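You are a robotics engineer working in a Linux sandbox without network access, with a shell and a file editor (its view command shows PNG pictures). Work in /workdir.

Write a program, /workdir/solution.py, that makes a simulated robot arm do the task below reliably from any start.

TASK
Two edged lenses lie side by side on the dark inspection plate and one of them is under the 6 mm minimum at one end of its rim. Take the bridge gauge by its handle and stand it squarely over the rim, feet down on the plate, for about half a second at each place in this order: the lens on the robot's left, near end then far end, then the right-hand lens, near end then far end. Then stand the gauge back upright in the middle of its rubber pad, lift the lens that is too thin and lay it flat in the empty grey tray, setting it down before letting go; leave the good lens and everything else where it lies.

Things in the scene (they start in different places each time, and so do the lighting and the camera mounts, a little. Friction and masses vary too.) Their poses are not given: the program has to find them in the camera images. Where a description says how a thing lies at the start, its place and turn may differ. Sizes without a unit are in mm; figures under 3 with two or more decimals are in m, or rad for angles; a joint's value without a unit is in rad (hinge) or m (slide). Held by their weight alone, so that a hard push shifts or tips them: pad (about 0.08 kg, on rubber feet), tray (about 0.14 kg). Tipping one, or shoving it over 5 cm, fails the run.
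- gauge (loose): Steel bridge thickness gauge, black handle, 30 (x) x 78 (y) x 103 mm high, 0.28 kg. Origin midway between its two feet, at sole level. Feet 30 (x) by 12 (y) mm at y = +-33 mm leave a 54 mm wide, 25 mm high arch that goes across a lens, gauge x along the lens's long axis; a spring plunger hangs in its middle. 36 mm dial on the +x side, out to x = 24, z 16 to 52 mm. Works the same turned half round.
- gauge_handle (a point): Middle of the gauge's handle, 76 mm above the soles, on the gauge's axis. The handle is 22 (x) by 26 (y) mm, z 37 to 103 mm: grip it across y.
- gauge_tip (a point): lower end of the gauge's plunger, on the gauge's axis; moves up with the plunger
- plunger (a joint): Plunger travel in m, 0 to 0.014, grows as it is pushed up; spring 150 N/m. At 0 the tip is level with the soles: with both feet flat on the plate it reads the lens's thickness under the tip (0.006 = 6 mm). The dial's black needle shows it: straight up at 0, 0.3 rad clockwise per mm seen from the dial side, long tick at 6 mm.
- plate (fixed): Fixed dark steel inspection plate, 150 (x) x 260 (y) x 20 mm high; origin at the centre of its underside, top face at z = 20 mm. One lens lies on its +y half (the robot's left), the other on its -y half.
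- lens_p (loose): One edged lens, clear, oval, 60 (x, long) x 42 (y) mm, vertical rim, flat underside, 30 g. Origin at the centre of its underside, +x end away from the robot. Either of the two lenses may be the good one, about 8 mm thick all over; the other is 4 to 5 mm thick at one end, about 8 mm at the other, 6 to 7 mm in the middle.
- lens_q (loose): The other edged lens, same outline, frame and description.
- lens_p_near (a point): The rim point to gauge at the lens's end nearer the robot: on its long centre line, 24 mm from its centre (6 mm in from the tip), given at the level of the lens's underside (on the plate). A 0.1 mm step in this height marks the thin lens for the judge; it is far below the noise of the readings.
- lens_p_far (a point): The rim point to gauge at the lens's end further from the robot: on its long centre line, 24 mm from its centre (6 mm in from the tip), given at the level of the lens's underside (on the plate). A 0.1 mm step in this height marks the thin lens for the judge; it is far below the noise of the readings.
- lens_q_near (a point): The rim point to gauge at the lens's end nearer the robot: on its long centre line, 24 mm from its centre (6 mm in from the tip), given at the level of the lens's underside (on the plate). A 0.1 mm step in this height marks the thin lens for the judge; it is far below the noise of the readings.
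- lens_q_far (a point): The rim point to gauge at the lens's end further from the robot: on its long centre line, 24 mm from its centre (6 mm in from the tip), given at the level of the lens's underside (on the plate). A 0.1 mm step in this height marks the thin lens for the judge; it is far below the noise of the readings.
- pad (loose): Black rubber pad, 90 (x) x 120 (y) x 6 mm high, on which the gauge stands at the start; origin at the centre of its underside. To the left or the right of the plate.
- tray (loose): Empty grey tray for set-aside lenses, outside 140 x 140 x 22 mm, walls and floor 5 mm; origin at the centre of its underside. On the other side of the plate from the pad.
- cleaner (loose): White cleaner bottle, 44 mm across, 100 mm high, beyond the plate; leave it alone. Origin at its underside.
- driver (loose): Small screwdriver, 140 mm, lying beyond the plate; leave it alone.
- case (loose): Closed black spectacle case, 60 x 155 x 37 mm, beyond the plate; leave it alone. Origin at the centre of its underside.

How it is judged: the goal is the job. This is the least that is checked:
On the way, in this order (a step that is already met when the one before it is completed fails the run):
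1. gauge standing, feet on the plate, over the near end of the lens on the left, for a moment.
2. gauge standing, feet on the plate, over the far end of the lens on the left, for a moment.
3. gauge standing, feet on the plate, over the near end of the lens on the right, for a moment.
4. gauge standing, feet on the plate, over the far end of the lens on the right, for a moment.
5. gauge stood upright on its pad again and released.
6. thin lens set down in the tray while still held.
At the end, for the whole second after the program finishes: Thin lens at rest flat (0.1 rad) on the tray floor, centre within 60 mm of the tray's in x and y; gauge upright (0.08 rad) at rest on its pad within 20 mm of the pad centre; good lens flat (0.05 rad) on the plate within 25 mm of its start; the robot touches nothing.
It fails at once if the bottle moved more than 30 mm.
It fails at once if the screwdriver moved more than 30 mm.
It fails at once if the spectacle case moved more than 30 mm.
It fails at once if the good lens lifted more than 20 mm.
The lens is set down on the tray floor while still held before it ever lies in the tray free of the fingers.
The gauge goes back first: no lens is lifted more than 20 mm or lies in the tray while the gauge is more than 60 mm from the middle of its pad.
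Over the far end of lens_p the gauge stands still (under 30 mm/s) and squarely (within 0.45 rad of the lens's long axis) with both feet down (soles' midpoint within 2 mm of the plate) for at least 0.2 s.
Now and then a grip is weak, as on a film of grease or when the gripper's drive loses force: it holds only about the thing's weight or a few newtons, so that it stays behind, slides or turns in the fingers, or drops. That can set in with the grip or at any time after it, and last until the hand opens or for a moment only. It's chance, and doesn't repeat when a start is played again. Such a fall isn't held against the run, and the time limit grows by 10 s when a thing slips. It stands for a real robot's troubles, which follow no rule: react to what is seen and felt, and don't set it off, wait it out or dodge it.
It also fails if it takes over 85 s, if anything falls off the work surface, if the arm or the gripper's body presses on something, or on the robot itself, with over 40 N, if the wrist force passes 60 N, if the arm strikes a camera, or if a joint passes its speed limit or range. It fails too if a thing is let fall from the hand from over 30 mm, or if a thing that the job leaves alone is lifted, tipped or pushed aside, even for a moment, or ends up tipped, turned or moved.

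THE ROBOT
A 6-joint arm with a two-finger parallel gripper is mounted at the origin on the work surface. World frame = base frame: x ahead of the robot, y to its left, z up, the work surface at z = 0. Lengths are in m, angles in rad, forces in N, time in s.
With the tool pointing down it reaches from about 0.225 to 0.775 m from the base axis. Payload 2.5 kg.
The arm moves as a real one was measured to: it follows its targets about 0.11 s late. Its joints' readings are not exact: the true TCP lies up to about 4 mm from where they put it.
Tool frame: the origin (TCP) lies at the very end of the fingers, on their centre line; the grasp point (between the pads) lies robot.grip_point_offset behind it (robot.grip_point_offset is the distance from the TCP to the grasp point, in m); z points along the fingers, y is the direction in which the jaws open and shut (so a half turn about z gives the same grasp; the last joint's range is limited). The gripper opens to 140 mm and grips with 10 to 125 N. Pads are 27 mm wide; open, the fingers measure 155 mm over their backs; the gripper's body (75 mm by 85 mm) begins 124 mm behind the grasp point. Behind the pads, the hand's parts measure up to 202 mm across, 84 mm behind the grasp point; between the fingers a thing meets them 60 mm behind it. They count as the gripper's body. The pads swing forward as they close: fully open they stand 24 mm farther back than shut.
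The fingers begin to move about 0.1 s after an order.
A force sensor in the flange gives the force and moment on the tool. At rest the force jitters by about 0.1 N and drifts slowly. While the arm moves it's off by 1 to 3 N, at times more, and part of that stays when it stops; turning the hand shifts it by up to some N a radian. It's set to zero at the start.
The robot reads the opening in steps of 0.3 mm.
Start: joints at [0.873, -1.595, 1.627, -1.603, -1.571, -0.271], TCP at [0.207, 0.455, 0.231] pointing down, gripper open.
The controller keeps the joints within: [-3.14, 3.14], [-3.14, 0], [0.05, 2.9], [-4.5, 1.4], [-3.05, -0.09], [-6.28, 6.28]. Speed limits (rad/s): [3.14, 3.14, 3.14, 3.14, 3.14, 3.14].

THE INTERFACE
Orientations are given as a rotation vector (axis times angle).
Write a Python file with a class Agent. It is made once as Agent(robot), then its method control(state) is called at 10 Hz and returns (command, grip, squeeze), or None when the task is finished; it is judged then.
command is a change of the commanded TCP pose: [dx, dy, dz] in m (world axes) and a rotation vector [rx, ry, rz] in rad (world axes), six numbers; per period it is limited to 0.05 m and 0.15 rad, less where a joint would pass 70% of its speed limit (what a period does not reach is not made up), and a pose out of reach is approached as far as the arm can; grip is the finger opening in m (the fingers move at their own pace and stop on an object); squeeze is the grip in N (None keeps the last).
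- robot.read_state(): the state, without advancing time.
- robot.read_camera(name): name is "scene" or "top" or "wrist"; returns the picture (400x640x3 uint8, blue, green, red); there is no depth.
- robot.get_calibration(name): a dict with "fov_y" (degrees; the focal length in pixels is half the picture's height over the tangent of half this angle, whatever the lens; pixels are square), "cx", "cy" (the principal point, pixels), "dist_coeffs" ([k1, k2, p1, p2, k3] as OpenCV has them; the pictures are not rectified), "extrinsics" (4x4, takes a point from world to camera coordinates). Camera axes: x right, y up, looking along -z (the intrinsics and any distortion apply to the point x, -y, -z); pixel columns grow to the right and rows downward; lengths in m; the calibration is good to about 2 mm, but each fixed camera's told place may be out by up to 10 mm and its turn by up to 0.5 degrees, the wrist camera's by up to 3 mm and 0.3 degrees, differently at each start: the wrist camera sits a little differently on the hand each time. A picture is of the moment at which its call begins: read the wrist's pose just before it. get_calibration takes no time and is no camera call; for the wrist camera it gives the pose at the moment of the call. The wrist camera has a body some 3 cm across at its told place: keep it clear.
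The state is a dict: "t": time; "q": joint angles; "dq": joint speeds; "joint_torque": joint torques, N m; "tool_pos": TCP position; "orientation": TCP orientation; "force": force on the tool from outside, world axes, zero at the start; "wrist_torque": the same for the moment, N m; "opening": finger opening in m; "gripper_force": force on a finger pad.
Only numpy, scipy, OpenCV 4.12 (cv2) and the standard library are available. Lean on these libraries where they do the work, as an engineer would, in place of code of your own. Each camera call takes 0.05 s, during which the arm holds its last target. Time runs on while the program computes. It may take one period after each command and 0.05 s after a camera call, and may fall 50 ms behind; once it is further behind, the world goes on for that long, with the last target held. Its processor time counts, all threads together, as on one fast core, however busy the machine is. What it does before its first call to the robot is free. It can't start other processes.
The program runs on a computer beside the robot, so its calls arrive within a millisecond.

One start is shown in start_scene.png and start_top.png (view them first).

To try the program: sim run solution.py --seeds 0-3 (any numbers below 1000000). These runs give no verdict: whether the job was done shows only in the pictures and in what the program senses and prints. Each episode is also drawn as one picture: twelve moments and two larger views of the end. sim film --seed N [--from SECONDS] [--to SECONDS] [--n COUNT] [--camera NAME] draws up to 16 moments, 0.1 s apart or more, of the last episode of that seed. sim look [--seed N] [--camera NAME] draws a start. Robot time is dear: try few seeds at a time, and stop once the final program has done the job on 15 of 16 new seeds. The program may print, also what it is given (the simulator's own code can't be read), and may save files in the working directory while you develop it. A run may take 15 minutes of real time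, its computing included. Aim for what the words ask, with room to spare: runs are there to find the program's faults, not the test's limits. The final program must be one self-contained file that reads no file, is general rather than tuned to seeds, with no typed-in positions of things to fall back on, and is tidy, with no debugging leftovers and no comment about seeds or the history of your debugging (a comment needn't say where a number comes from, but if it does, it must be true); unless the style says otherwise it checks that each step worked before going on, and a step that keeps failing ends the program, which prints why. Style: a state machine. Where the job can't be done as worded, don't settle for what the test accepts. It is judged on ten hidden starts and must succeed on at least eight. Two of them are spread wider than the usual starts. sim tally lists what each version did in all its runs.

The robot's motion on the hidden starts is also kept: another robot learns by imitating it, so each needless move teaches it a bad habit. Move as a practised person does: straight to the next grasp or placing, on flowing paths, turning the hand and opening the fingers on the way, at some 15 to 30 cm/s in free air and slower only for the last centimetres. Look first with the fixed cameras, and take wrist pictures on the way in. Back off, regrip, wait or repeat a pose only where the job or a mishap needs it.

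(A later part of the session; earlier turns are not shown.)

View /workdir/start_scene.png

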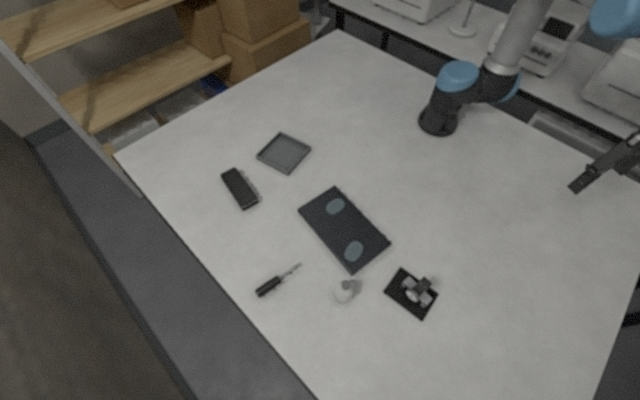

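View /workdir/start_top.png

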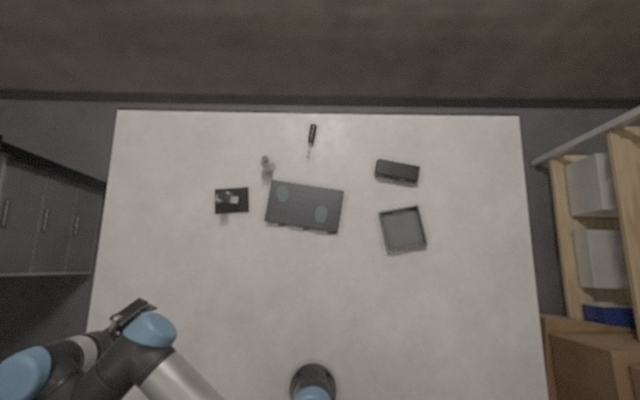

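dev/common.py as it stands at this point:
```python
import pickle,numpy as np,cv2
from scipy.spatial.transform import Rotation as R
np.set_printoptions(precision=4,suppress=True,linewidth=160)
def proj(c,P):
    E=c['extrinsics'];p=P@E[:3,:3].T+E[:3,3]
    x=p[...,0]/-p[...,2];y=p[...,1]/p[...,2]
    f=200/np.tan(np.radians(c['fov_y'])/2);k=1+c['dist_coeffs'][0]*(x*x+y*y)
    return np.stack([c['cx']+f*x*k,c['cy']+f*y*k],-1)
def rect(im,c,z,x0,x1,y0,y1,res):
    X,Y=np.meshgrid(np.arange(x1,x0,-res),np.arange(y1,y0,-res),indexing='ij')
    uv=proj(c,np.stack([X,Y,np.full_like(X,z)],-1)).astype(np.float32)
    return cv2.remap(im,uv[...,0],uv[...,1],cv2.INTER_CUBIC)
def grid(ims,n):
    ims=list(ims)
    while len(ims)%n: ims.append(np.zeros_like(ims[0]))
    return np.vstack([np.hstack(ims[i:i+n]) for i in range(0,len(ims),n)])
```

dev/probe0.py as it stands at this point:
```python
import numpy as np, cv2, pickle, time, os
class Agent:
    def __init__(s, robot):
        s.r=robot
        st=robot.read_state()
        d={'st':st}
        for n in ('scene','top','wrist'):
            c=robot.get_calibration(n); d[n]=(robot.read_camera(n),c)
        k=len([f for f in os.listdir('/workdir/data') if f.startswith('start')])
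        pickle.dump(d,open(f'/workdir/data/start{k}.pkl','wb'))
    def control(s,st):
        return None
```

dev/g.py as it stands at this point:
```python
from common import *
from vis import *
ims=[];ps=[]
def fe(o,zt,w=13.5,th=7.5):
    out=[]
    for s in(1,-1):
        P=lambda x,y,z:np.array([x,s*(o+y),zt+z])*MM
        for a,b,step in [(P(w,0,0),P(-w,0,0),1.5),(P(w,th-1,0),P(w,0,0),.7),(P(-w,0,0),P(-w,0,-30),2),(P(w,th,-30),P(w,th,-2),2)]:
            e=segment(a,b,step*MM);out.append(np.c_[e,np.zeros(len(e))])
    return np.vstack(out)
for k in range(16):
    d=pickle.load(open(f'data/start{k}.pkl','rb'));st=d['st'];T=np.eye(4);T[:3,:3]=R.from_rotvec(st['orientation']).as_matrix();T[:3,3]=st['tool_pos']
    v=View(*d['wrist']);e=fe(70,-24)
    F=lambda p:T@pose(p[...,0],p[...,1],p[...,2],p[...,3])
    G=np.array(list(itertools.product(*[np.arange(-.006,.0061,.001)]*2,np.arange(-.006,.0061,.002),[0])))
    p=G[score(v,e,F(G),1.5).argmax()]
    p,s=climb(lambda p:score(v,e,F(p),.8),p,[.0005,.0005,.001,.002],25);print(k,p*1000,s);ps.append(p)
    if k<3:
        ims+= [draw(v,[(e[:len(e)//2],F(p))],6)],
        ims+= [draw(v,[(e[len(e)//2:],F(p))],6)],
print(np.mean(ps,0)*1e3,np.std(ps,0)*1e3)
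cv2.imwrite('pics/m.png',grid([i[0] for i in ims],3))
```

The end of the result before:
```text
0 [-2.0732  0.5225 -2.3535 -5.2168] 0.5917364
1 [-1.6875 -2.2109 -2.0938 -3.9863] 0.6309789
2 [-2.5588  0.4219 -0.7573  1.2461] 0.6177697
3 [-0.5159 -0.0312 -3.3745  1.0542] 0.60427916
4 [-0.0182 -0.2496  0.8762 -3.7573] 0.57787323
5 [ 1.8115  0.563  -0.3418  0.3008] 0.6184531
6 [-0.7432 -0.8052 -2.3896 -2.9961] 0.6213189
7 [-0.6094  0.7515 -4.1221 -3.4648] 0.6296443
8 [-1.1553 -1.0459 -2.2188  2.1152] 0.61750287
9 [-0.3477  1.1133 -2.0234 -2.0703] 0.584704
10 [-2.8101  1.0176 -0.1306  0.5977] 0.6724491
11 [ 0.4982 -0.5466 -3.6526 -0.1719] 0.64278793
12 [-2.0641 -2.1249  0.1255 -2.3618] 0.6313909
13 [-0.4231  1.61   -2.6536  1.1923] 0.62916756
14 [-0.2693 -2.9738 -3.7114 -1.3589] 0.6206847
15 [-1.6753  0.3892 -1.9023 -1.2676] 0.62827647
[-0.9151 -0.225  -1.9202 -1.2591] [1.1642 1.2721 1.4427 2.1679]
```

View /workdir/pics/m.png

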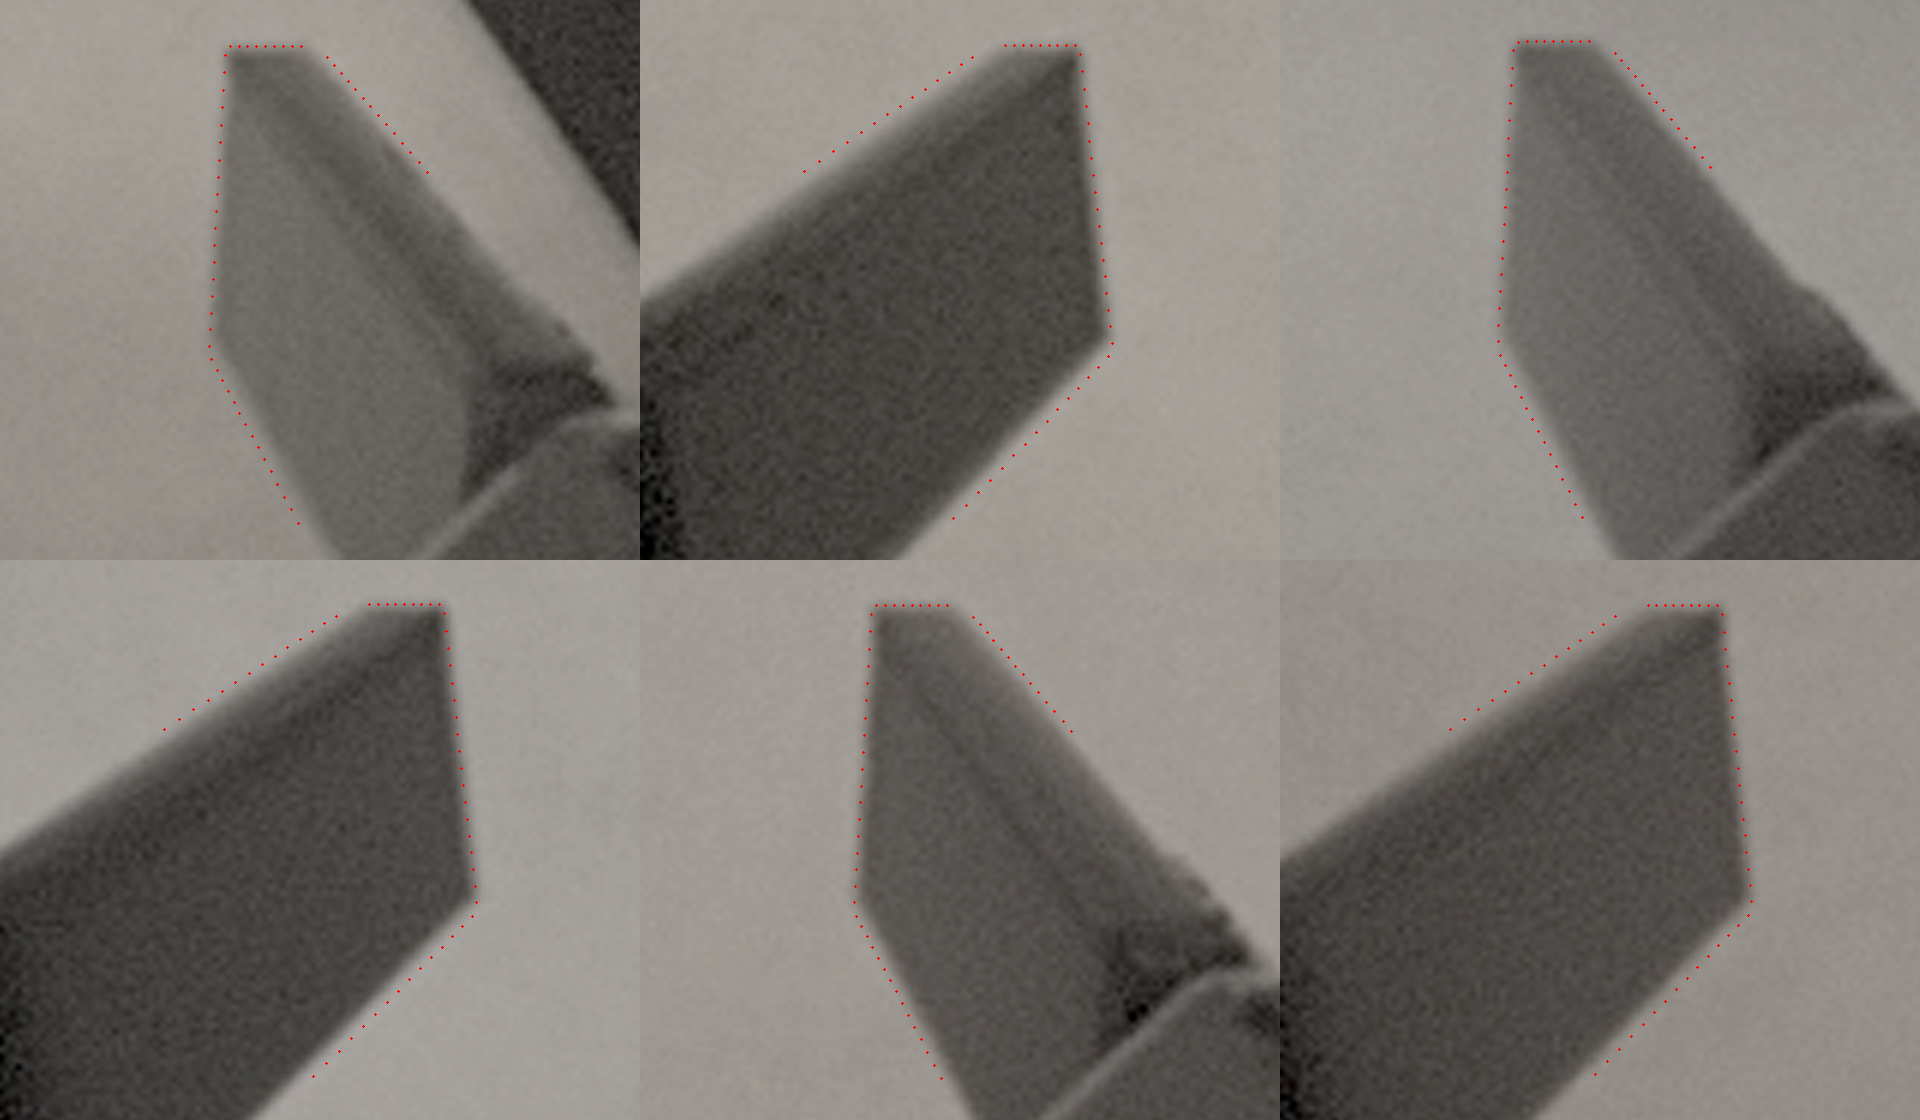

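```bash
cd /workdir; cat > solution.py <<'E'
"""Gauge two lenses at both ends, put the gauge back and set the thin lens aside.

The fixed cameras give the rough layout. Wrist pictures taken on the way refine it by
fitting edge models of the things, and also show the dial. Every set-down ends by touch.
The job is a state machine (class Agent): a state is a generator that yields once per
control period and returns the next state.
"""
import itertools
from collections import Counter
from enum import Enum, auto

import cv2
import numpy as np
from scipy.spatial.transform import Rotation

MM = 1e-3
PERIOD = 0.1
UP = np.array([0.0, 0.0, 1.0])

# The things.
PLATE_SIZE, PLATE_TOP = (0.150, 0.260), 0.020
PAD_SIZE, PAD_TOP = (0.090, 0.120), 0.006
TRAY_SIZE, TRAY_TOP, TRAY_FLOOR = (0.140, 0.140), 0.022, 0.005
LENS_SIZE, LENS_THICKNESS = (0.060, 0.042), 0.008
RIM_OFFSET = 0.024
MIN_THICKNESS = 0.006
HANDLE_WIDTH, HANDLE_MIDDLE, GAUGE_HEIGHT = 0.026, 0.076, 0.103
DIAL_BACK, DIAL_FACE, DIAL_HEIGHT, DIAL_RADIUS = 0.014, 0.023, 0.034, 0.0175
NEEDLE_GAIN = 0.3 / MM

# The hand and its motion.
OPEN = 0.060
GAUGE_SQUEEZE, LENS_SQUEEZE = 40.0, 20.0
SPEED, ACCELERATION, TURN_SPEED, CREEP_SPEED = 0.28, 0.7, 1.2, 0.010
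TOUCH_FORCE, BUMP_FORCE = 4.0, 18.0

# Colour mixes (blue, green, red) in which edges are looked for.
BRIGHTNESS = (0.2, 0.5, 0.3)
TINT = (1.0, 2.3, -3.0)


# ---------------------------------------------------------------- geometry

def pose(x=0.0, y=0.0, z=0.0, yaw=0.0, pitch=0.0, roll=0.0):
    """A 4x4 transform, or a stack of them if given arrays."""
    x, y, z, yaw, pitch, roll = np.broadcast_arrays(x, y, z, yaw, pitch, roll)
    out = np.zeros(x.shape + (4, 4))
    out[..., :3, :3] = Rotation.from_euler("ZYX", np.stack([yaw, pitch, roll], -1)).as_matrix()
    out[..., :, 3] = np.stack([x, y, z, np.ones(x.shape)], -1)
    return out


def apply(transform, points):
    return points @ transform[:3, :3].T + transform[:3, 3]


def difference(start, end):
    """The shift and the rotation vector, in world axes, that lead from start to end."""
    turn = Rotation.from_matrix(end[:3, :3] @ start[:3, :3].T).as_rotvec()
    return np.r_[end[:3, 3] - start[:3, 3], turn]


def displaced(start, change):
    out = start.copy()
    out[:3, 3] += change[:3]
    out[:3, :3] = Rotation.from_rotvec(change[3:]).as_matrix() @ start[:3, :3]
    return out


def tool_pose(state):
    return displaced(np.eye(4), np.r_[state["tool_pos"], state["orientation"]])


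def heading(transform):
    """The yaw of a frame whose y axis is about level."""
    return np.arctan2(-transform[0, 1], transform[1, 1])


def grid(*axes):
    return np.stack(np.meshgrid(*axes, indexing="ij"), -1).reshape(-1, len(axes))


def span(reach, step):
    count = int(np.ceil(reach / step))
    return np.arange(-count, count + 1) * step


# ---------------------------------------------------------------- edge models
# An edge model has one row per sample: its place (3), the edge's direction (3) and a
# sign: 1 or -1 if the picture is known to be brighter on the right or left, else 0.

def box(x0, x1, y0, y1, z0, z1):
    """An axis-aligned box given in mm."""
    return np.array([[x0, y0, z0], [x1, y1, z1]]) * MM


def hidden(eye, points, boxes):
    """Which of the points the boxes hide from the eye."""
    ray = points - eye
    t = (np.asarray(boxes)[:, :, None, :] - eye) / np.where(np.abs(ray) < 1e-9, 1e-9, ray)
    enter, leave = t.min(1).max(2), t.max(1).min(2)
    return ((enter < np.minimum(leave, 1.0) - 0.002) & (leave > 0)).any(0)


def line_edges(a, b, step, sign=0):
    a, b = np.array(a), np.array(b)
    length = np.linalg.norm(b - a)
    count = max(2, round(length / step))
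    points = a + (b - a) * ((np.arange(count) + 0.5) / count)[:, None]
    return np.c_[points, np.tile((b - a) / length, (count, 1)), np.full(count, sign)]


def box_edges(solid, step):
    pairs = itertools.combinations(grid(*solid.T), 2)
    return np.vstack([line_edges(a, b, step) for a, b in pairs if np.sum(a != b) == 1])


def dial_edges(x, first, last, count):
    a = np.linspace(first, last, count)
    zero = np.zeros(count)
    return np.c_[zero + x, DIAL_RADIUS * np.sin(a), DIAL_HEIGHT + DIAL_RADIUS * np.cos(a),
                 zero, np.cos(a), -np.sin(a), zero]


GAUGE_PARTS = [box(-10.5, 10.5, -12.5, 12.5, 37, 102), box(-12, 12, -38.5, 38.5, 25, 37),
               box(-15, 15, 27, 39, 0, 25), box(-15, 15, -39, -27, 0, 25)]
GAUGE_SOLID = GAUGE_PARTS + [box(14.5, 22.5, -w, w, 34 - h, 34 + h)
                             for w, h in ((16, 5), (12, 12), (5, 16))]
GAUGE_EDGES = np.vstack([box_edges(part, 4 * MM) for part in GAUGE_PARTS]
                        + [dial_edges(DIAL_FACE, 1.5, 2 * np.pi - 1.5, 32),
                           dial_edges(DIAL_BACK, -1.4, 1.4, 16)])


def gauge_model(eye):
    return GAUGE_EDGES[~hidden(eye, GAUGE_EDGES[:, :3], GAUGE_SOLID)]


def outline_model(edges, bottom, top):
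    """The silhouette of a slab whose anticlockwise outline is given at z = 0."""
    def model(eye):
        outward = np.cross(edges[:, 3:6], UP)
        faces_eye = np.sum((eye - edges[:, :3]) * outward, 1) > 0
        out = edges.copy()
        out[:, 2] = np.where(faces_eye, bottom, top)
        return out
    return model


def rectangle_model(size, bottom, top):
    """A dark rectangular slab on the lighter table."""
    corners = np.array([[1, 1, 0], [-1, 1, 0], [-1, -1, 0], [1, -1, 0]]) * [*size, 0] / 2
    sides = [line_edges(a, b, sum(size) / 40, 1) for a, b in zip(corners, np.roll(corners, -1, 0))]
    return outline_model(np.vstack(sides), bottom, top)


def lens_model():
    """A superellipse, more tinted than what it lies on."""
    a = np.linspace(0, 2 * np.pi, 96, endpoint=False)
    way = np.c_[np.cos(a), np.sin(a), 0 * a]
    radius = np.sum(np.abs(2 * way[:, :2] / LENS_SIZE) ** 2.5, 1) ** (-1 / 2.5)
    points = way * radius[:, None]
    along = np.roll(points, -1, 0) - np.roll(points, 1, 0)
    along /= np.linalg.norm(along, axis=1, keepdims=True)
    return outline_model(np.c_[points, along, -np.ones(len(a))], 0.0, 7 * MM)


def fingertip_edges(opening):
    """The outline of both wide-open pads as the wrist camera sees it, in the tool frame."""
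    corners = np.array([[13.2, 6.2, -54], [13.2, 6.2, -24], [13.2, 0.6, -24],
                        [-13.2, 0.6, -24], [-13.2, 0.6, -54]]) * MM + [0, opening / 2, 0]
    return np.vstack([line_edges(a * [1, side, 1], b * [1, side, 1], 1.5 * MM)
                      for side in (1, -1) for a, b in zip(corners, corners[1:])])


def finger_boxes(opening):
    """Generous boxes round the pads and their links, in the tool frame."""
    gap = opening / MM / 2
    one = [box(-15, 15, gap - 0.5, gap + 9, -70, 1), box(-21, 21, gap - 1, gap + 26, -110, -44),
           box(-21, 21, 0, gap + 60, -170, -78)]
    return one + [part * [1, -1, 1] for part in one]


# ---------------------------------------------------------------- pictures

class View:
    """One picture with its camera model; `correction` moves world points before projection."""

    def __init__(self, image, calibration, correction=np.eye(4)):
        self.image = image
        self.to_camera = np.asarray(calibration["extrinsics"]) @ correction
        self.eye = np.linalg.inv(self.to_camera)[:3, 3]
        self.focal = float(image.shape[0] / 2 / np.tan(np.radians(calibration["fov_y"]) / 2))
        self.centre = float(calibration["cx"]), float(calibration["cy"])
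        self.distortion = [float(k) for k in calibration["dist_coeffs"]]
        self.blockers = []  # (frame, boxes) of what stands in the way
        self.gradients = {}

    def project(self, points, frames=np.eye(4)):
        """Pixel columns and rows of points given in one frame, or in each of a stack."""
        m = (self.to_camera @ frames).astype(np.float32)
        p = m[..., :3, :3] @ points.T.astype(np.float32) + m[..., :3, 3:]
        depth = np.maximum(-p[..., 2, :], 1e-3)
        x, y = p[..., 0, :] / depth, -p[..., 1, :] / depth
        k1, k2, p1, p2, k3 = self.distortion
        r2 = np.minimum(x * x + y * y, 3.0)
        gain = 1 + r2 * (k1 + r2 * (k2 + r2 * k3)) + 2 * (p1 * y + p2 * x)
        return (self.centre[0] + self.focal * (gain * x + p2 * r2),
                self.centre[1] + self.focal * (gain * y + p1 * r2))

    def sample(self, points, frame=np.eye(4)):
        """Brightness at a 2-D array of points."""
        u, v = (c.reshape(points.shape[:2]) for c in self.project(points.reshape(-1, 3), frame))
        grey = cv2.cvtColor(self.image, cv2.COLOR_BGR2GRAY).astype(np.float32)
        return cv2.remap(grey, u, v, cv2.INTER_LINEAR, borderMode=cv2.BORDER_REPLICATE)

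    def visible(self, model, frame):
        """The model's edges that can be seen when it is at `frame`, and their share."""
        edges = model(apply(np.linalg.inv(frame), self.eye))
        u, v = self.project(edges[:, :3], frame)
        height, width = self.image.shape[:2]
        seen = (u > 4) & (u < width - 5) & (v > 4) & (v < height - 5)
        for where, boxes in self.blockers:
            into = np.linalg.inv(where)
            seen &= ~hidden(apply(into, self.eye), apply(into @ frame, edges[:, :3]), boxes)
        return edges[seen], seen.mean()

    def gradient(self, blur, mix):
        if (blur, mix) not in self.gradients:
            weights = np.array([mix]) * 12 * blur / self.image[::8, ::8].mean()
            plane = cv2.transform(self.image.astype(np.float32), weights)
            plane = cv2.GaussianBlur(plane, (0, 0), blur)
            self.gradients[blur, mix] = [cv2.Sobel(plane, -1, *d) for d in ((1, 0), (0, 1))]
        return self.gradients[blur, mix]

    def match(self, edges, frames, blur, mix=BRIGHTNESS):
        """For each frame, how well the picture's edges agree with the model's (at most 1)."""
        u, v = self.project(edges[:, :3], frames)
        ahead_u, ahead_v = self.project(edges[:, :3] + MM * edges[:, 3:6], frames)
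        du, dv = ahead_u - u, ahead_v - v
        length = np.sqrt(du * du + dv * dv) + 1e-6
        gu, gv = (cv2.remap(g, u, v, cv2.INTER_LINEAR) for g in self.gradient(blur, mix))
        across = (gv * du - gu * dv) / length
        along = np.abs(gu * du + gv * dv) / length
        sign = edges[:, 6].astype(np.float32)
        across = np.where(sign == 0, np.abs(across), across * sign)
        return np.mean((across - 0.5 * along) / (np.abs(across) + along + 4.0), 1)

    def fit(self, model, place, candidates, steps, mix=BRIGHTNESS, blur=1.0):
        """Fit a model whose frame is place(parameters): rank the candidate parameters on a
        blurred picture and climb from the best. Returns parameters, match, visible share."""
        middle = candidates[len(candidates) // 2]
        edges, share = self.visible(model, place(middle))
        if len(edges) < 16:
            return middle, 0.0, share
        sparse = edges[::max(1, len(edges) // 48)]
        rough = np.concatenate([self.match(sparse, place(part), 2 * blur, mix)
                                for part in np.array_split(candidates, len(candidates) // 2000 + 1)])
        results = [(middle, 0.0, share)]
        for start in candidates[np.argsort(-rough)[:4]]:
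            edges, share = self.visible(model, place(start))
            if len(edges) >= 16:
                best = climb(lambda p: self.match(edges, place(p), blur, mix), start, steps)
                results.append((*best, share))
        return max(results, key=lambda result: result[1])


def climb(merit, start, steps):
    """Pattern search for a maximum; `merit` rates a whole batch of parameters at once."""
    moves = grid(*[(0, -1, 1)] * len(start))
    best, scale = start, 1.0
    for _ in range(20):
        trials = best + moves * scale * steps
        merits = merit(trials)
        best = trials[merits.argmax()]
        if merits.argmax() == 0:
            scale /= 2
            if scale < 0.1:
                break
    return best, float(merits.max())


class Thing:
    """Something that stands level on a surface, and how well its place is known."""

    def __init__(self, model, x, y, z, yaw, reach, turn, mix=BRIGHTNESS, least=0.3):
        self.model, self.mix, self.least = model, mix, least
        self.place, self.z = np.array([x, y, yaw]), z
        self.reach, self.turn = reach, turn
        self.seen = False

    def frame(self, place=None):
        x, y, yaw = (self.place if place is None else place).T
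        return pose(x, y, self.z, yaw)

    def covers(self, xy, size, margin=0.0):
        local = apply(np.linalg.inv(self.frame()), np.r_[xy, 0.0])[:2]
        return bool(np.all(np.abs(local) < np.array(size) / 2 + margin))

    def refine(self, view):
        """Look for the thing near where it is believed to be; True if it was found."""
        need = 0.55 if self.seen else 0.75
        if view.visible(self.model, self.frame())[1] < need:
            return False
        shifts = span(self.reach, 3 * MM)
        candidates = self.place + grid(shifts, shifts, span(self.turn, 0.12))
        place, match, share = view.fit(self.model, self.frame, candidates, [MM, MM, 0.03], self.mix)
        if match < self.least or share < need:
            return False
        self.place = self.place + (place - self.place) * (0.6 * share if self.seen else 1.0)
        self.reach, self.turn, self.seen = 6 * MM, 0.12, True
        return True


def find_rectangles(view):
    """Rough (match, x, y, yaw) of the plate, the pad and the tray in a fixed camera's view."""
    cell = 3 * MM
    xs, ys = np.arange(0.90, 0.15, -cell), np.arange(0.69, -0.69, -cell)
    table = view.sample(grid(xs, ys, [0.014]).reshape(len(xs), len(ys), 3))
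    table = cv2.GaussianBlur(np.log(table + 8), (0, 0), 1.0)
    sizes = {"plate": PLATE_SIZE, "pad": PAD_SIZE, "tray": TRAY_SIZE}
    peaks = {name: [] for name in sizes}
    for degrees in np.arange(-45.0, 45.0, 5.0):
        turn = cv2.getRotationMatrix2D((len(ys) / 2, len(xs) / 2), -degrees, 1)
        turn[1, 2] += 80
        turned = cv2.warpAffine(table, turn, (len(ys), len(xs) + 160), borderMode=cv2.BORDER_REPLICATE)
        down, right = (np.tanh(2.5 * cv2.Sobel(turned, -1, *d)) for d in ((0, 1), (1, 0)))
        for name, size in sizes.items():
            rows, columns = (round(s / cell / 2) for s in size)
            level, upright = cv2.blur(down, (2 * columns - 1, 1)), cv2.blur(right, (1, 2 * rows - 1))
            sides = np.stack([-np.roll(level, rows, 0), np.roll(level, -rows, 0),
                              -np.roll(upright, columns, 1), np.roll(upright, -columns, 1)])
            _, match, _, at = cv2.minMaxLoc((sides.mean(0) + sides.min(0)) / 2)
            column, row = cv2.invertAffineTransform(turn) @ [*at, 1]
            peaks[name].append((match, xs[0] - row * cell, ys[0] - column * cell, np.radians(degrees)))
    return {name: max(found) for name, found in peaks.items()}


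def find_lens(view, plate, side):
    """Rough (match, x, y, yaw) of the lens on the left (1) or right (-1) half of the plate."""
    def place(p):
        return plate @ pose(p[..., 0], p[..., 1], 0.0, p[..., 2])
    candidates = grid(span(0.048, 4 * MM), side * 0.068 + span(0.040, 4 * MM), span(0.6, 0.3))
    found, match, _ = view.fit(lens_model(), place, candidates, [2 * MM, 2 * MM, 0.1], TINT)
    return match, *place(found)[:2, 3], heading(place(found))


def read_needle(view, gauge):
    """The plunger's travel as the dial shows it, and the needle's contrast."""
    angles = np.arange(-0.6, 4.3, 0.02)
    radii = np.linspace(2.5, 10.5, 17) * MM
    offsets = grid(span(MM, 0.5 * MM), span(2 * MM, 0.5 * MM))
    y = offsets[:, 0, None, None] + np.sin(angles)[:, None] * radii
    z = offsets[:, 1, None, None] + np.cos(angles)[:, None] * radii + DIAL_HEIGHT
    points = np.stack([np.full_like(y, DIAL_FACE + 0.5 * MM), y, z], -1)
    shade = view.sample(points.reshape(len(offsets), -1, 3), gauge).reshape(y.shape)
    face = np.median(shade)
    hubs = np.c_[np.full(len(offsets), DIAL_FACE + 0.5 * MM), offsets + [0, DIAL_HEIGHT]]
    hub = view.sample(hubs[None], gauge)[0]
    darkness = 1 - shade.mean(2) / face
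    at = np.unravel_index(np.argmax(darkness - hub[:, None] / face), darkness.shape)
    return angles[at[1]] / NEEDLE_GAIN, darkness[at]


# ---------------------------------------------------------------- motion

class Path:
    """A timed path through corners (point, rounding before it, rounding after it).

    The turn of the hand is spread over the path, between its straight first and last parts."""

    def __init__(self, start, corners, end, angle, end_speed):
        knots = [start] + [corner[0] for corner in corners] + [end]
        pieces = [start[None]]
        u = np.linspace(0, 1, 24)[:, None]
        for (point, before, after), last, following in zip(corners, knots, knots[2:]):
            a, b = self.towards(point, last, before), self.towards(point, following, after)
            pieces.append((1 - u) ** 2 * a + 2 * u * (1 - u) * point + u ** 2 * b)
        rough = np.vstack(pieces + [end[None]])
        along = np.r_[0, np.cumsum(np.linalg.norm(np.diff(rough, axis=0), axis=1) + 1e-6)]
        s = np.linspace(0, along[-1], max(20, int(along[-1] / (2 * MM))))
        self.points = np.stack([np.interp(s, along, rough[:, k]) for k in range(3)], 1)

        away = np.linalg.norm(self.points[:, :2] - start[:2], axis=1) > MM
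        short = np.linalg.norm(self.points[:, :2] - end[:2], axis=1) > MM
        between = s[away & short]
        first, last = between[[0, -1]] if len(between) > 8 else s[[0, -1]]
        share = np.clip((s - first) / (last - first), 0, 1)
        self.progress = share * share * (3 - 2 * share)

        bend = np.linalg.norm(np.gradient(np.gradient(self.points, s, axis=0), s, axis=0), axis=1)
        speed = np.minimum(np.sqrt(1.5 * ACCELERATION / (bend + 1e-6)), SPEED)
        speed = np.minimum(speed, TURN_SPEED / (angle * np.gradient(self.progress, s) + 1e-6))
        speed[0], speed[-1] = 0.0, end_speed
        gap = s[:, None] - s
        braking = np.where(s > s[-1] - 0.015, 0.4, 1.0)
        speed = np.sqrt(np.min(speed ** 2 + 2 * ACCELERATION * np.abs(gap) * np.where(gap < 0, braking, 1.0), 1))
        self.times = np.r_[0, np.cumsum(2 * np.diff(s) / (speed[1:] + speed[:-1]))]

    @staticmethod
    def towards(point, other, distance):
        length = np.linalg.norm(other - point)
        return point + (other - point) * min(1.0, distance / (length + 1e-9))

    def at(self, time):
        """The point reached at this time and the share of the turn done by then."""
        point = np.array([np.interp(time, self.times, column) for column in self.points.T])
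        return point, np.interp(time, self.times, self.progress)


def arch(start, end, clear_start, clear_end, headroom):
    """Corners for going straight up to height `clear_start`, across in an arch, and straight
    down from height `clear_end`."""
    across = np.linalg.norm(end[:2] - start[:2])
    rounding = min(0.07, across / 2)
    corners = []
    if start[2] < clear_start:
        corners.append((np.r_[start[:2], clear_start + headroom], headroom, rounding))
    corners.append((np.r_[end[:2], clear_end + headroom], rounding, headroom))
    return corners


class Mishap(Exception):
    """A step did not work; `then` is the state that deals with it."""

    def __init__(self, reason, then):
        super().__init__(reason)
        self.then = then


class State(Enum):
    SURVEY = auto()
    REACH_GAUGE = auto()
    GRIP_GAUGE = auto()
    STAND_GAUGE = auto()
    READ_DIAL = auto()
    PARK_GAUGE = auto()
    REACH_LENS = auto()
    GRIP_LENS = auto()
    LAY_LENS = auto()
    WITHDRAW = auto()
    DONE = auto()
    FAILED = auto()


class Agent:
    def __init__(self, robot):
        self.robot = robot
        self.now = robot.read_state()
        self.target = tool_pose(self.now)
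        self.grip, self.squeeze = self.now["opening"], GAUGE_SQUEEZE
        self.mount_error = np.eye(4)
        self.held = None
        self.readings = []
        self.plate_error = None
        self.machine = self.run()

    def control(self, state):
        self.now, before = state, self.target
        if not next(self.machine, False):
            return None
        return difference(before, self.target), self.grip, self.squeeze

    def run(self):
        state = State.SURVEY
        while state not in (State.DONE, State.FAILED):
            self.state = state
            try:
                for _ in self.step(state):
                    yield True
                state = self.following
            except Mishap as mishap:
                print(f"{self.now['t']:.1f} s, {state.name}: {mishap}")
                state = mishap.then

    def step(self, state):
        self.following = yield from getattr(self, state.name.lower())()

    # ------------------------------------------------------------ sensing

    def look(self):
        state = self.robot.read_state()
        tool = tool_pose(state)
        calibration = self.robot.get_calibration("wrist")
        view = View(self.robot.read_camera("wrist"), calibration, tool @ self.mount_error @ np.linalg.inv(tool))
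        view.tool = tool
        view.blockers.append((tool, finger_boxes(state["opening"])))
        return view

    def calibrate_mount(self):
        view = self.look()
        view.blockers.clear()
        edges = fingertip_edges(self.now["opening"])
        candidates = grid(span(5 * MM, MM), span(5 * MM, MM), span(4 * MM, 2 * MM), [0.0])
        error, match, _ = view.fit(lambda eye: edges, lambda p: view.tool @ pose(*p.T), candidates,
                                   [0.5 * MM, 0.5 * MM, MM, 0.002])
        print('mount', error, match)
        if match > 0.35:
            self.mount_error = pose(*error)

    def gauge_in_hand(self, view):
        grasp = pose(z=HANDLE_MIDDLE)

        def place(p):
            return view.tool @ self.held @ grasp @ pose(p[..., 0], p[..., 3], p[..., 1], 0.0, p[..., 2]) @ np.linalg.inv(grasp)
        candidates = grid(span(4 * MM, 2 * MM), span(6 * MM, 3 * MM), span(0.1, 0.05), [0.0])
        slide, match, _ = view.fit(gauge_model, place, candidates, [0.5 * MM, MM, 0.015, 0.4 * MM])
        return slide, match, place(slide)

    # ------------------------------------------------------------ moving

    def wait(self, seconds):
        for _ in range(round(seconds / PERIOD)):
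            yield

    def travel(self, goal, corners, watch=None, end_speed=0.0):
        start, planned = self.target, goal()
        turn = difference(start, planned)[3:]
        path = Path(start[:3, 3], corners(start[:3, 3], planned[:3, 3]), planned[:3, 3], np.linalg.norm(turn), end_speed)
        count = int(np.ceil(path.times[-1] / PERIOD))
        update, force = np.zeros(6), self.now["force"]
        for tick in range(1, count + 1):
            if np.linalg.norm(self.now["force"] - force) > BUMP_FORCE + 100:
                raise Mishap("bump", State.FAILED)
            if watch and tick % 3 == 0 and tick < count - 1:
                watch()
            update += (difference(planned, goal()) - update) * max(0.4, 1 / (count - tick + 1))
            point, share = path.at(path.times[-1] * tick / count)
            self.target = displaced(displaced(start, np.r_[point - start[:3, 3], share * turn]), share * update)
            yield

    def touch_down(self, depth):
        baseline, lowest = self.now["force"][2], self.target[2, 3] - depth
        while self.now["force"][2] - baseline < TOUCH_FORCE:
            if self.target[2, 3] < lowest:
                raise Mishap("nothing touched", State.FAILED)
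            self.target = pose(z=-CREEP_SPEED * PERIOD) @ self.target
            yield
        self.target = pose(z=self.now["tool_pos"][2] - self.target[2, 3]) @ self.target
        return self.now["tool_pos"][2]

    def close(self, width, squeeze):
        self.grip, self.squeeze = 0.0, squeeze
        last = self.now["opening"]
        for tick in range(20):
            yield
            if tick > 1 and abs(self.now["opening"] - last) < 0.5 * MM:
                break
            last = self.now["opening"]
        return abs(self.now["opening"] - width) < 4 * MM

    def release(self, width):
        self.grip = OPEN
        for _ in range(10):
            yield
            if self.now["opening"] > width + 4 * MM:
                break

    # ------------------------------------------------------------ states

    def survey(self):
        self.calibrate_mount()
        view = View(self.robot.read_camera("top"), self.robot.get_calibration("top"))
        found = find_rectangles(view)
        _, x, y, yaw = found["plate"]
        self.plate = Thing(rectangle_model(PLATE_SIZE, -PLATE_TOP, 0.0), x, y, PLATE_TOP, yaw, 0.024, 0.0)
        self.lenses = []
        for side in (1, -1):
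            match, x, y, yaw = find_lens(view, self.plate.frame(), side)
            print('lens', match, x, y, yaw)
            self.lenses.append(Thing(lens_model(), x, y, PLATE_TOP, yaw, 0.027, 0.36, TINT))
        _, x, y, yaw = found["pad"]
        self.pad = Thing(rectangle_model(PAD_SIZE, -PAD_TOP, 0.0), x, y, PAD_TOP, yaw, 0.027, 0.12)
        self.gauge = Thing(gauge_model, x, y, PAD_TOP, yaw, 0.036, 0.72, least=0.25)
        _, x, y, yaw = found["tray"]
        self.tray = Thing(rectangle_model(TRAY_SIZE, -TRAY_FLOOR, TRAY_TOP - TRAY_FLOOR), x, y, TRAY_FLOOR, yaw, 0.027, 0.12)
        farthest = max([np.hypot(*lens.place[:2]) + RIM_OFFSET for lens in self.lenses] + [np.hypot(*self.pad.place[:2])])
        self.lean = np.clip((0.82 - farthest) / 0.34, 0.12, 0.3)
        self.grasp = pose(z=HANDLE_MIDDLE - 3 * MM, pitch=self.lean, roll=np.pi) @ pose(z=self.robot.grip_point_offset)
        return State.REACH_GAUGE
        yield

    def reach_gauge(self):
        def watch():
            distance = np.linalg.norm(self.now["tool_pos"][:2] - self.gauge.place[:2])
            if distance < 0.17 and self.now["tool_pos"][2] > self.gauge.z + 0.085:
                view = self.look()
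                self.gauge.refine(view)
                view.blockers.append((self.gauge.frame(), GAUGE_SOLID))
                self.pad.refine(view)
        self.grip = OPEN
        clear = self.gauge.z + GAUGE_HEIGHT + 0.008
        yield from self.travel(lambda: self.gauge.frame() @ self.grasp, lambda a, b: arch(a, b, clear, clear, 0.04), watch)
        if not self.gauge.seen:
            raise Mishap("gauge not seen", State.FAILED)
        return State.GRIP_GAUGE

    def grip_gauge(self):
        if not (yield from self.close(HANDLE_WIDTH, GAUGE_SQUEEZE)):
            raise Mishap("no handle", State.FAILED)
        view = self.look()
        self.gauge.place[2] = heading(view.tool)
        def place(p):
            return pose(p[..., 0], p[..., 1], self.gauge.z, self.gauge.place[2])
        xy, match, _ = view.fit(gauge_model, place, self.gauge.place[:2] + grid(span(4 * MM, MM), span(4 * MM, MM)), [0.5 * MM, 0.5 * MM])
        print('grip', xy - self.gauge.place[:2], match)
        self.held = np.linalg.inv(view.tool) @ place(xy)
        print(self.gauge_in_hand(view)[:2], read_needle(view, place(xy)))
        return State.STAND_GAUGE

    def spot(self):
        index = len(self.readings)
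        return self.lenses[index // 2].frame() @ pose(x=RIM_OFFSET if index % 2 else -RIM_OFFSET)

    def carry_gauge(self, spot, things, margin, headroom):
        def watch():
            view = self.look()
            slide, match, frame = self.gauge_in_hand(view)
            print('   hand', slide, match)
            view.blockers.append((frame, GAUGE_SOLID))
            for thing in things:
                thing.refine(view)
        def goal():
            return pose(z=margin) @ spot() @ np.linalg.inv(self.held)
        above = (goal()[2, 3] - margin - spot()[2, 3])
        clear = above + PLATE_TOP + LENS_THICKNESS + 2 * MM
        yield from self.travel(goal, lambda a, b: arch(a, b, clear, clear, headroom), watch, CREEP_SPEED)
        z = yield from self.touch_down(0.010)
        return z - (goal()[2, 3] - margin)

    def stand_gauge(self):
        margin = 2.5 * MM if self.plate_error is None else self.plate_error + 1.5 * MM
        self.plate_error = yield from self.carry_gauge(self.spot, self.lenses, margin, 0.007 if len(self.readings) % 2 else 0.014)
        print('plate error', self.plate_error)
        return State.READ_DIAL

    def read_dial(self):
        yield from self.wait(0.3)
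        view = self.look()
        slide, match, frame = self.gauge_in_hand(view)
        reading, contrast = read_needle(view, frame)
        view.blockers.append((frame, GAUGE_SOLID))
        for lens in self.lenses:
            lens.refine(view)
        print('dial', reading, contrast, slide, match, difference(self.spot(), frame))
        yield from self.wait(0.2)
        self.readings.append(reading)
        return State.STAND_GAUGE if len(self.readings) < 4 else State.PARK_GAUGE

    def park_gauge(self):
        print('pad error', (yield from self.carry_gauge(self.pad.frame, [self.pad], 2.5 * MM, 0.014)))
        yield from self.release(HANDLE_WIDTH)
        self.thin = self.lenses[int(np.argmin(self.readings)) // 2]
        return State.REACH_LENS

    def reach_lens(self):
        def watch():
            if np.linalg.norm(self.now["tool_pos"][:2] - self.thin.place[:2]) < 0.12:
                self.thin.refine(self.look())
        def corners(a, b):
            top = PAD_TOP + GAUGE_HEIGHT + 0.008
            way = (b - a)[:2] / np.linalg.norm((b - a)[:2])
            return [(np.r_[a[:2], top + 0.015], 0.015, 0.035), (np.r_[a[:2] + 0.08 * way, top + 0.015], 0.04, 0.04),
                    (np.r_[b[:2], b[2] + 0.04], 0.04, 0.025)]
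        yield from self.travel(lambda: self.thin.frame() @ pose(z=2 * MM, roll=np.pi), corners, watch, CREEP_SPEED)
        self.floor = yield from self.touch_down(0.014)
        print('finger touch', self.floor)
        return State.GRIP_LENS

    def grip_lens(self):
        self.target = pose(z=3 * MM) @ self.target
        if not (yield from self.close(LENS_SIZE[1], LENS_SQUEEZE)):
            raise Mishap("no lens", State.FAILED)
        return State.LAY_LENS

    def lay_lens(self):
        def watch():
            if np.linalg.norm(self.now["tool_pos"][:2] - self.tray.place[:2]) < 0.15:
                self.tray.refine(self.look())
        above = self.target[2, 3] - self.thin.z
        yaw = heading(self.target)
        clear = above + PLATE_TOP + LENS_THICKNESS + 4 * MM
        yield from self.travel(lambda: pose(*self.tray.place[:2], TRAY_FLOOR + above + 2.5 * MM, yaw, roll=np.pi),
                               lambda a, b: arch(a, b, clear, clear, 0.018), watch, CREEP_SPEED)
        z = yield from self.touch_down(0.010)
        print('tray error', z - TRAY_FLOOR - above)
        yield from self.release(LENS_SIZE[1])
        return State.WITHDRAW

    def withdraw(self):
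        goal = pose(z=0.06) @ self.target
        yield from self.travel(lambda: goal, lambda a, b: [])
        self.look()
        return State.DONE
E
cat > dev/log.py <<'E'
import sys,os,pickle,time; sys.path.insert(0,'/workdir')
import numpy as np, solution as S
np.set_printoptions(precision=4,suppress=True,linewidth=160)
class Agent(S.Agent):
    def __init__(s,robot):
        s.L=[];s.V=[];s.F={};super().__init__(robot)
        s.k=len([f for f in os.listdir('/workdir/data') if f.startswith('run')]);print('log',s.k)
    def look(s):
        st=s.robot.read_state();c=s.robot.get_calibration('wrist');v=super().look()
        s.V.append(dict(st=st,c=c,im=v.image,mount=s.mount_error,state=s.state.name,held=s.held,things={k:(t.place.copy(),t.z,t.seen) for k,t in s.things().items()}))
        return v
    def things(s):
        d={k:getattr(s,k) for k in('gauge','pad','tray','plate') if getattr(s,k,None) is not None}
        d.update({f'l{i}':l for i,l in enumerate(getattr(s,'lenses',[]))});return d
    def control(s,st):
        t=time.process_time()
        try: r=super().control(st)
        except Exception:
            import traceback;traceback.print_exc(file=sys.stdout);r=None
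        s.L.append(dict(st=st,target=s.target,state=s.state.name,cpu=time.process_time()-t,grip=s.grip))
        if r is None: pickle.dump((s.L,s.V),open(f'/workdir/data/run{s.k}.pkl','wb'))
        return r
E
cat > dev/g.py <<'E'
import sys;sys.path.insert(0,'.')
from common import *
from solution import *
import time
for k in range(16):
    d=pickle.load(open(f'data/start{k}.pkl','rb'))
    for n in('top','scene'):
        t=time.process_time();v=View(*d[n]);f=find_rectangles(v);_,x,y,a=f['plate']
        print(k,n[0],*[np.round(i,3) for i in f.values()],*[np.round(find_lens(v,pose(x,y,.02,a),s),3) for s in(1,-1)],round(time.process_time()-t,2))
E
python3 dev/g.py
```

```text
0 t [ 0.984  0.522  0.086 -0.175] [0.976 0.4   0.331 0.175] [ 0.902  0.53  -0.406 -0.175] [ 0.573  0.55   0.158 -0.65 ] [0.59  0.496 0.028 0.213] 0.41
0 s [ 0.931  0.509  0.082 -0.175] [0.831 0.385 0.329 0.175] [ 0.559  0.521 -0.404 -0.175] [ 0.601  0.531  0.155 -0.687] [0.607 0.476 0.023 0.225] 0.36
1 t [0.997 0.602 0.032 0.175] [ 0.983  0.553 -0.273 -0.175] [0.967 0.563 0.362 0.087] [0.544 0.602 0.066 0.4  ] [ 0.545  0.638 -0.046  0.262] 0.36
1 s [0.994 0.619 0.02  0.175] [ 0.915  0.575 -0.277 -0.262] [0.633 0.579 0.348 0.087] [0.573 0.616 0.052 0.375] [ 0.584  0.65  -0.061  0.275] 0.36
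2 t [ 0.999  0.57  -0.02  -0.175] [0.995 0.563 0.252 0.262] [ 0.916  0.451 -0.397 -0.087] [ 0.555  0.566  0.074 -0.262] [ 0.566  0.541 -0.102 -0.337] 0.36
2 s [ 0.997  0.56  -0.009 -0.175] [0.823 0.558 0.26  0.262] [ 0.878  0.447 -0.373 -0.087] [ 0.55   0.555  0.082 -0.225] [ 0.511  0.531 -0.091 -0.237] 0.35
3 t [0.979 0.48  0.045 0.   ] [ 0.999  0.545 -0.247 -0.175] [ 0.584  0.4    0.381 -0.175] [ 0.56   0.504  0.081 -0.137] [ 0.568  0.513 -0.025 -0.437] 0.36
3 s [0.998 0.486 0.054 0.   ] [ 0.968  0.553 -0.228 -0.087] [ 0.694  0.413  0.385 -0.175] [ 0.621  0.505  0.089 -0.125] [ 0.624  0.513 -0.017 -0.413] 0.35
4 t [ 0.994  0.53  -0.074 -0.175] [0.999 0.583 0.245 0.262] [ 0.966  0.512 -0.338  0.087] [ 0.533  0.55  -0.022  0.113] [ 0.534  0.508 -0.111 -0.425] 0.36
4 s [ 0.878  0.526 -0.079 -0.175] [0.972 0.59  0.244 0.262] [ 0.715  0.508 -0.351  0.087] [ 0.462  0.543 -0.031  0.175] [ 0.522  0.5   -0.123 -0.4  ] 0.36
5 t [ 0.999  0.625  0.012 -0.087] [ 0.999  0.555 -0.346 -0.087] [0.95 0.45 0.39 0.  ] [ 0.593  0.634  0.073 -0.137] [ 0.573  0.651 -0.041 -0.112] 0.37
5 s [ 0.998  0.631  0.006 -0.087] [ 0.957  0.567 -0.357  0.   ] [0.725 0.45  0.387 0.   ] [ 0.597  0.635  0.067 -0.125] [ 0.554  0.654 -0.047 -0.075] 0.38
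6 t [ 0.986  0.596 -0.085 -0.087] [0.998 0.485 0.371 0.262] [ 0.876  0.548 -0.393 -0.087] [ 0.507  0.633 -0.024  0.   ] [ 0.535  0.607 -0.136  0.1  ] 0.38
6 s [ 0.997  0.591 -0.075 -0.087] [0.9   0.481 0.383 0.262] [ 0.776  0.54  -0.384 -0.087] [ 0.598  0.622 -0.019  0.013] [ 0.582  0.594 -0.131  0.1  ] 0.37
7 t [ 0.968  0.629 -0.115 -0.087] [ 0.997  0.438  0.393 -0.262] [ 0.708  0.377 -0.338  0.087] [ 0.54   0.631 -0.057 -0.187] [ 0.521  0.607 -0.144  0.125] 0.36
7 s [ 0.983  0.636 -0.109 -0.087] [ 0.743  0.449  0.399 -0.262] [ 0.765  0.385 -0.331  0.087] [ 0.582  0.638 -0.056 -0.212] [ 0.596  0.614 -0.143  0.125] 0.37
8 t [0.997 0.488 0.015 0.087] [ 0.999  0.507  0.417 -0.175] [ 0.848  0.46  -0.304  0.175] [0.579 0.484 0.048 0.362] [ 0.567  0.52  -0.059  0.35 ] 0.36
8 s [0.68  0.5   0.016 0.087] [ 0.91   0.523  0.421 -0.175] [ 0.621  0.468 -0.299  0.175] [0.407 0.491 0.051 0.325] [ 0.234  0.538 -0.057  0.237] 0.37
9 t [0.996 0.574 0.025 0.087] [ 0.996  0.545  0.363 -0.087] [ 0.88   0.603 -0.239 -0.087] [0.59  0.559 0.084 0.187] [ 0.584  0.606 -0.062 -0.038] 0.37
9 s [0.997 0.562 0.024 0.087] [ 0.882  0.533  0.364 -0.087] [ 0.795  0.598 -0.229 -0.087] [0.629 0.542 0.084 0.2  ] [ 0.606  0.591 -0.06  -0.013] 0.37
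10 t [ 0.997  0.539 -0.039 -0.175] [0.999 0.414 0.267 0.087] [ 0.922  0.535 -0.385  0.175] [ 0.586  0.521  0.043 -0.1  ] [ 0.562  0.523 -0.085 -0.525] 0.37
10 s [ 0.78   0.548 -0.041 -0.175] [0.871 0.424 0.265 0.087] [ 0.76   0.539 -0.388  0.175] [ 0.393  0.524  0.035 -0.075] [ 0.431  0.529 -0.092 -0.425] 0.37
11 t [ 0.976  0.561  0.051 -0.175] [0.98  0.384 0.36  0.   ] [ 0.684  0.546 -0.278  0.087] [0.572 0.563 0.092 0.138] [ 0.57   0.541  0.011 -0.325] 0.36
11 s [ 0.984  0.568  0.044 -0.087] [0.933 0.393 0.357 0.   ] [ 0.652  0.553 -0.284  0.087] [0.613 0.566 0.086 0.138] [ 0.579  0.543  0.004 -0.325] 0.36
12 t [ 0.977  0.674 -0.035 -0.175] [ 0.996  0.597  0.237 -0.175] [ 0.908  0.439 -0.3   -0.087] [0.558 0.652 0.021 0.025] [ 0.547  0.678 -0.077 -0.012] 0.36
12 s [ 0.914  0.679 -0.027 -0.175] [ 0.987  0.603  0.246 -0.262] [ 0.676  0.443 -0.288 -0.087] [0.557 0.653 0.025 0.075] [ 0.536  0.678 -0.073 -0.125] 0.36
13 t [ 0.962  0.484  0.046 -0.087] [0.995 0.483 0.375 0.   ] [ 0.87   0.517 -0.261 -0.087] [ 0.464  0.486  0.128 -0.025] [ 0.504  0.506  0.012 -0.225] 0.36
13 s [ 1.     0.468  0.041 -0.087] [ 0.934  0.476  0.366 -0.087] [ 0.88   0.502 -0.26  -0.087] [ 0.608  0.47   0.121 -0.025] [ 0.591  0.488  0.004 -0.187] 0.38
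14 t [ 0.968  0.574 -0.018 -0.175] [ 0.995  0.521  0.368 -0.087] [ 0.806  0.52  -0.304 -0.087] [ 0.466  0.596  0.033 -0.212] [ 0.453  0.557 -0.061  0.188] 0.4
14 s [ 0.999  0.574 -0.018 -0.175] [ 0.871  0.533  0.367 -0.087] [ 0.951  0.526 -0.298 -0.087] [ 0.618  0.592  0.03  -0.25 ] [ 0.624  0.554 -0.062  0.163] 0.38
15 t [ 0.982  0.634 -0.014  0.175] [ 0.999  0.432 -0.34  -0.175] [0.822 0.549 0.246 0.   ] [0.531 0.624 0.077 0.012] [ 0.509  0.623 -0.056  0.187] 0.37
15 s [ 0.984  0.64  -0.01   0.175] [ 0.864  0.444 -0.336 -0.087] [0.823 0.558 0.249 0.   ] [0.545 0.624 0.074 0.037] [ 0.543  0.624 -0.057  0.187] 0.38
```

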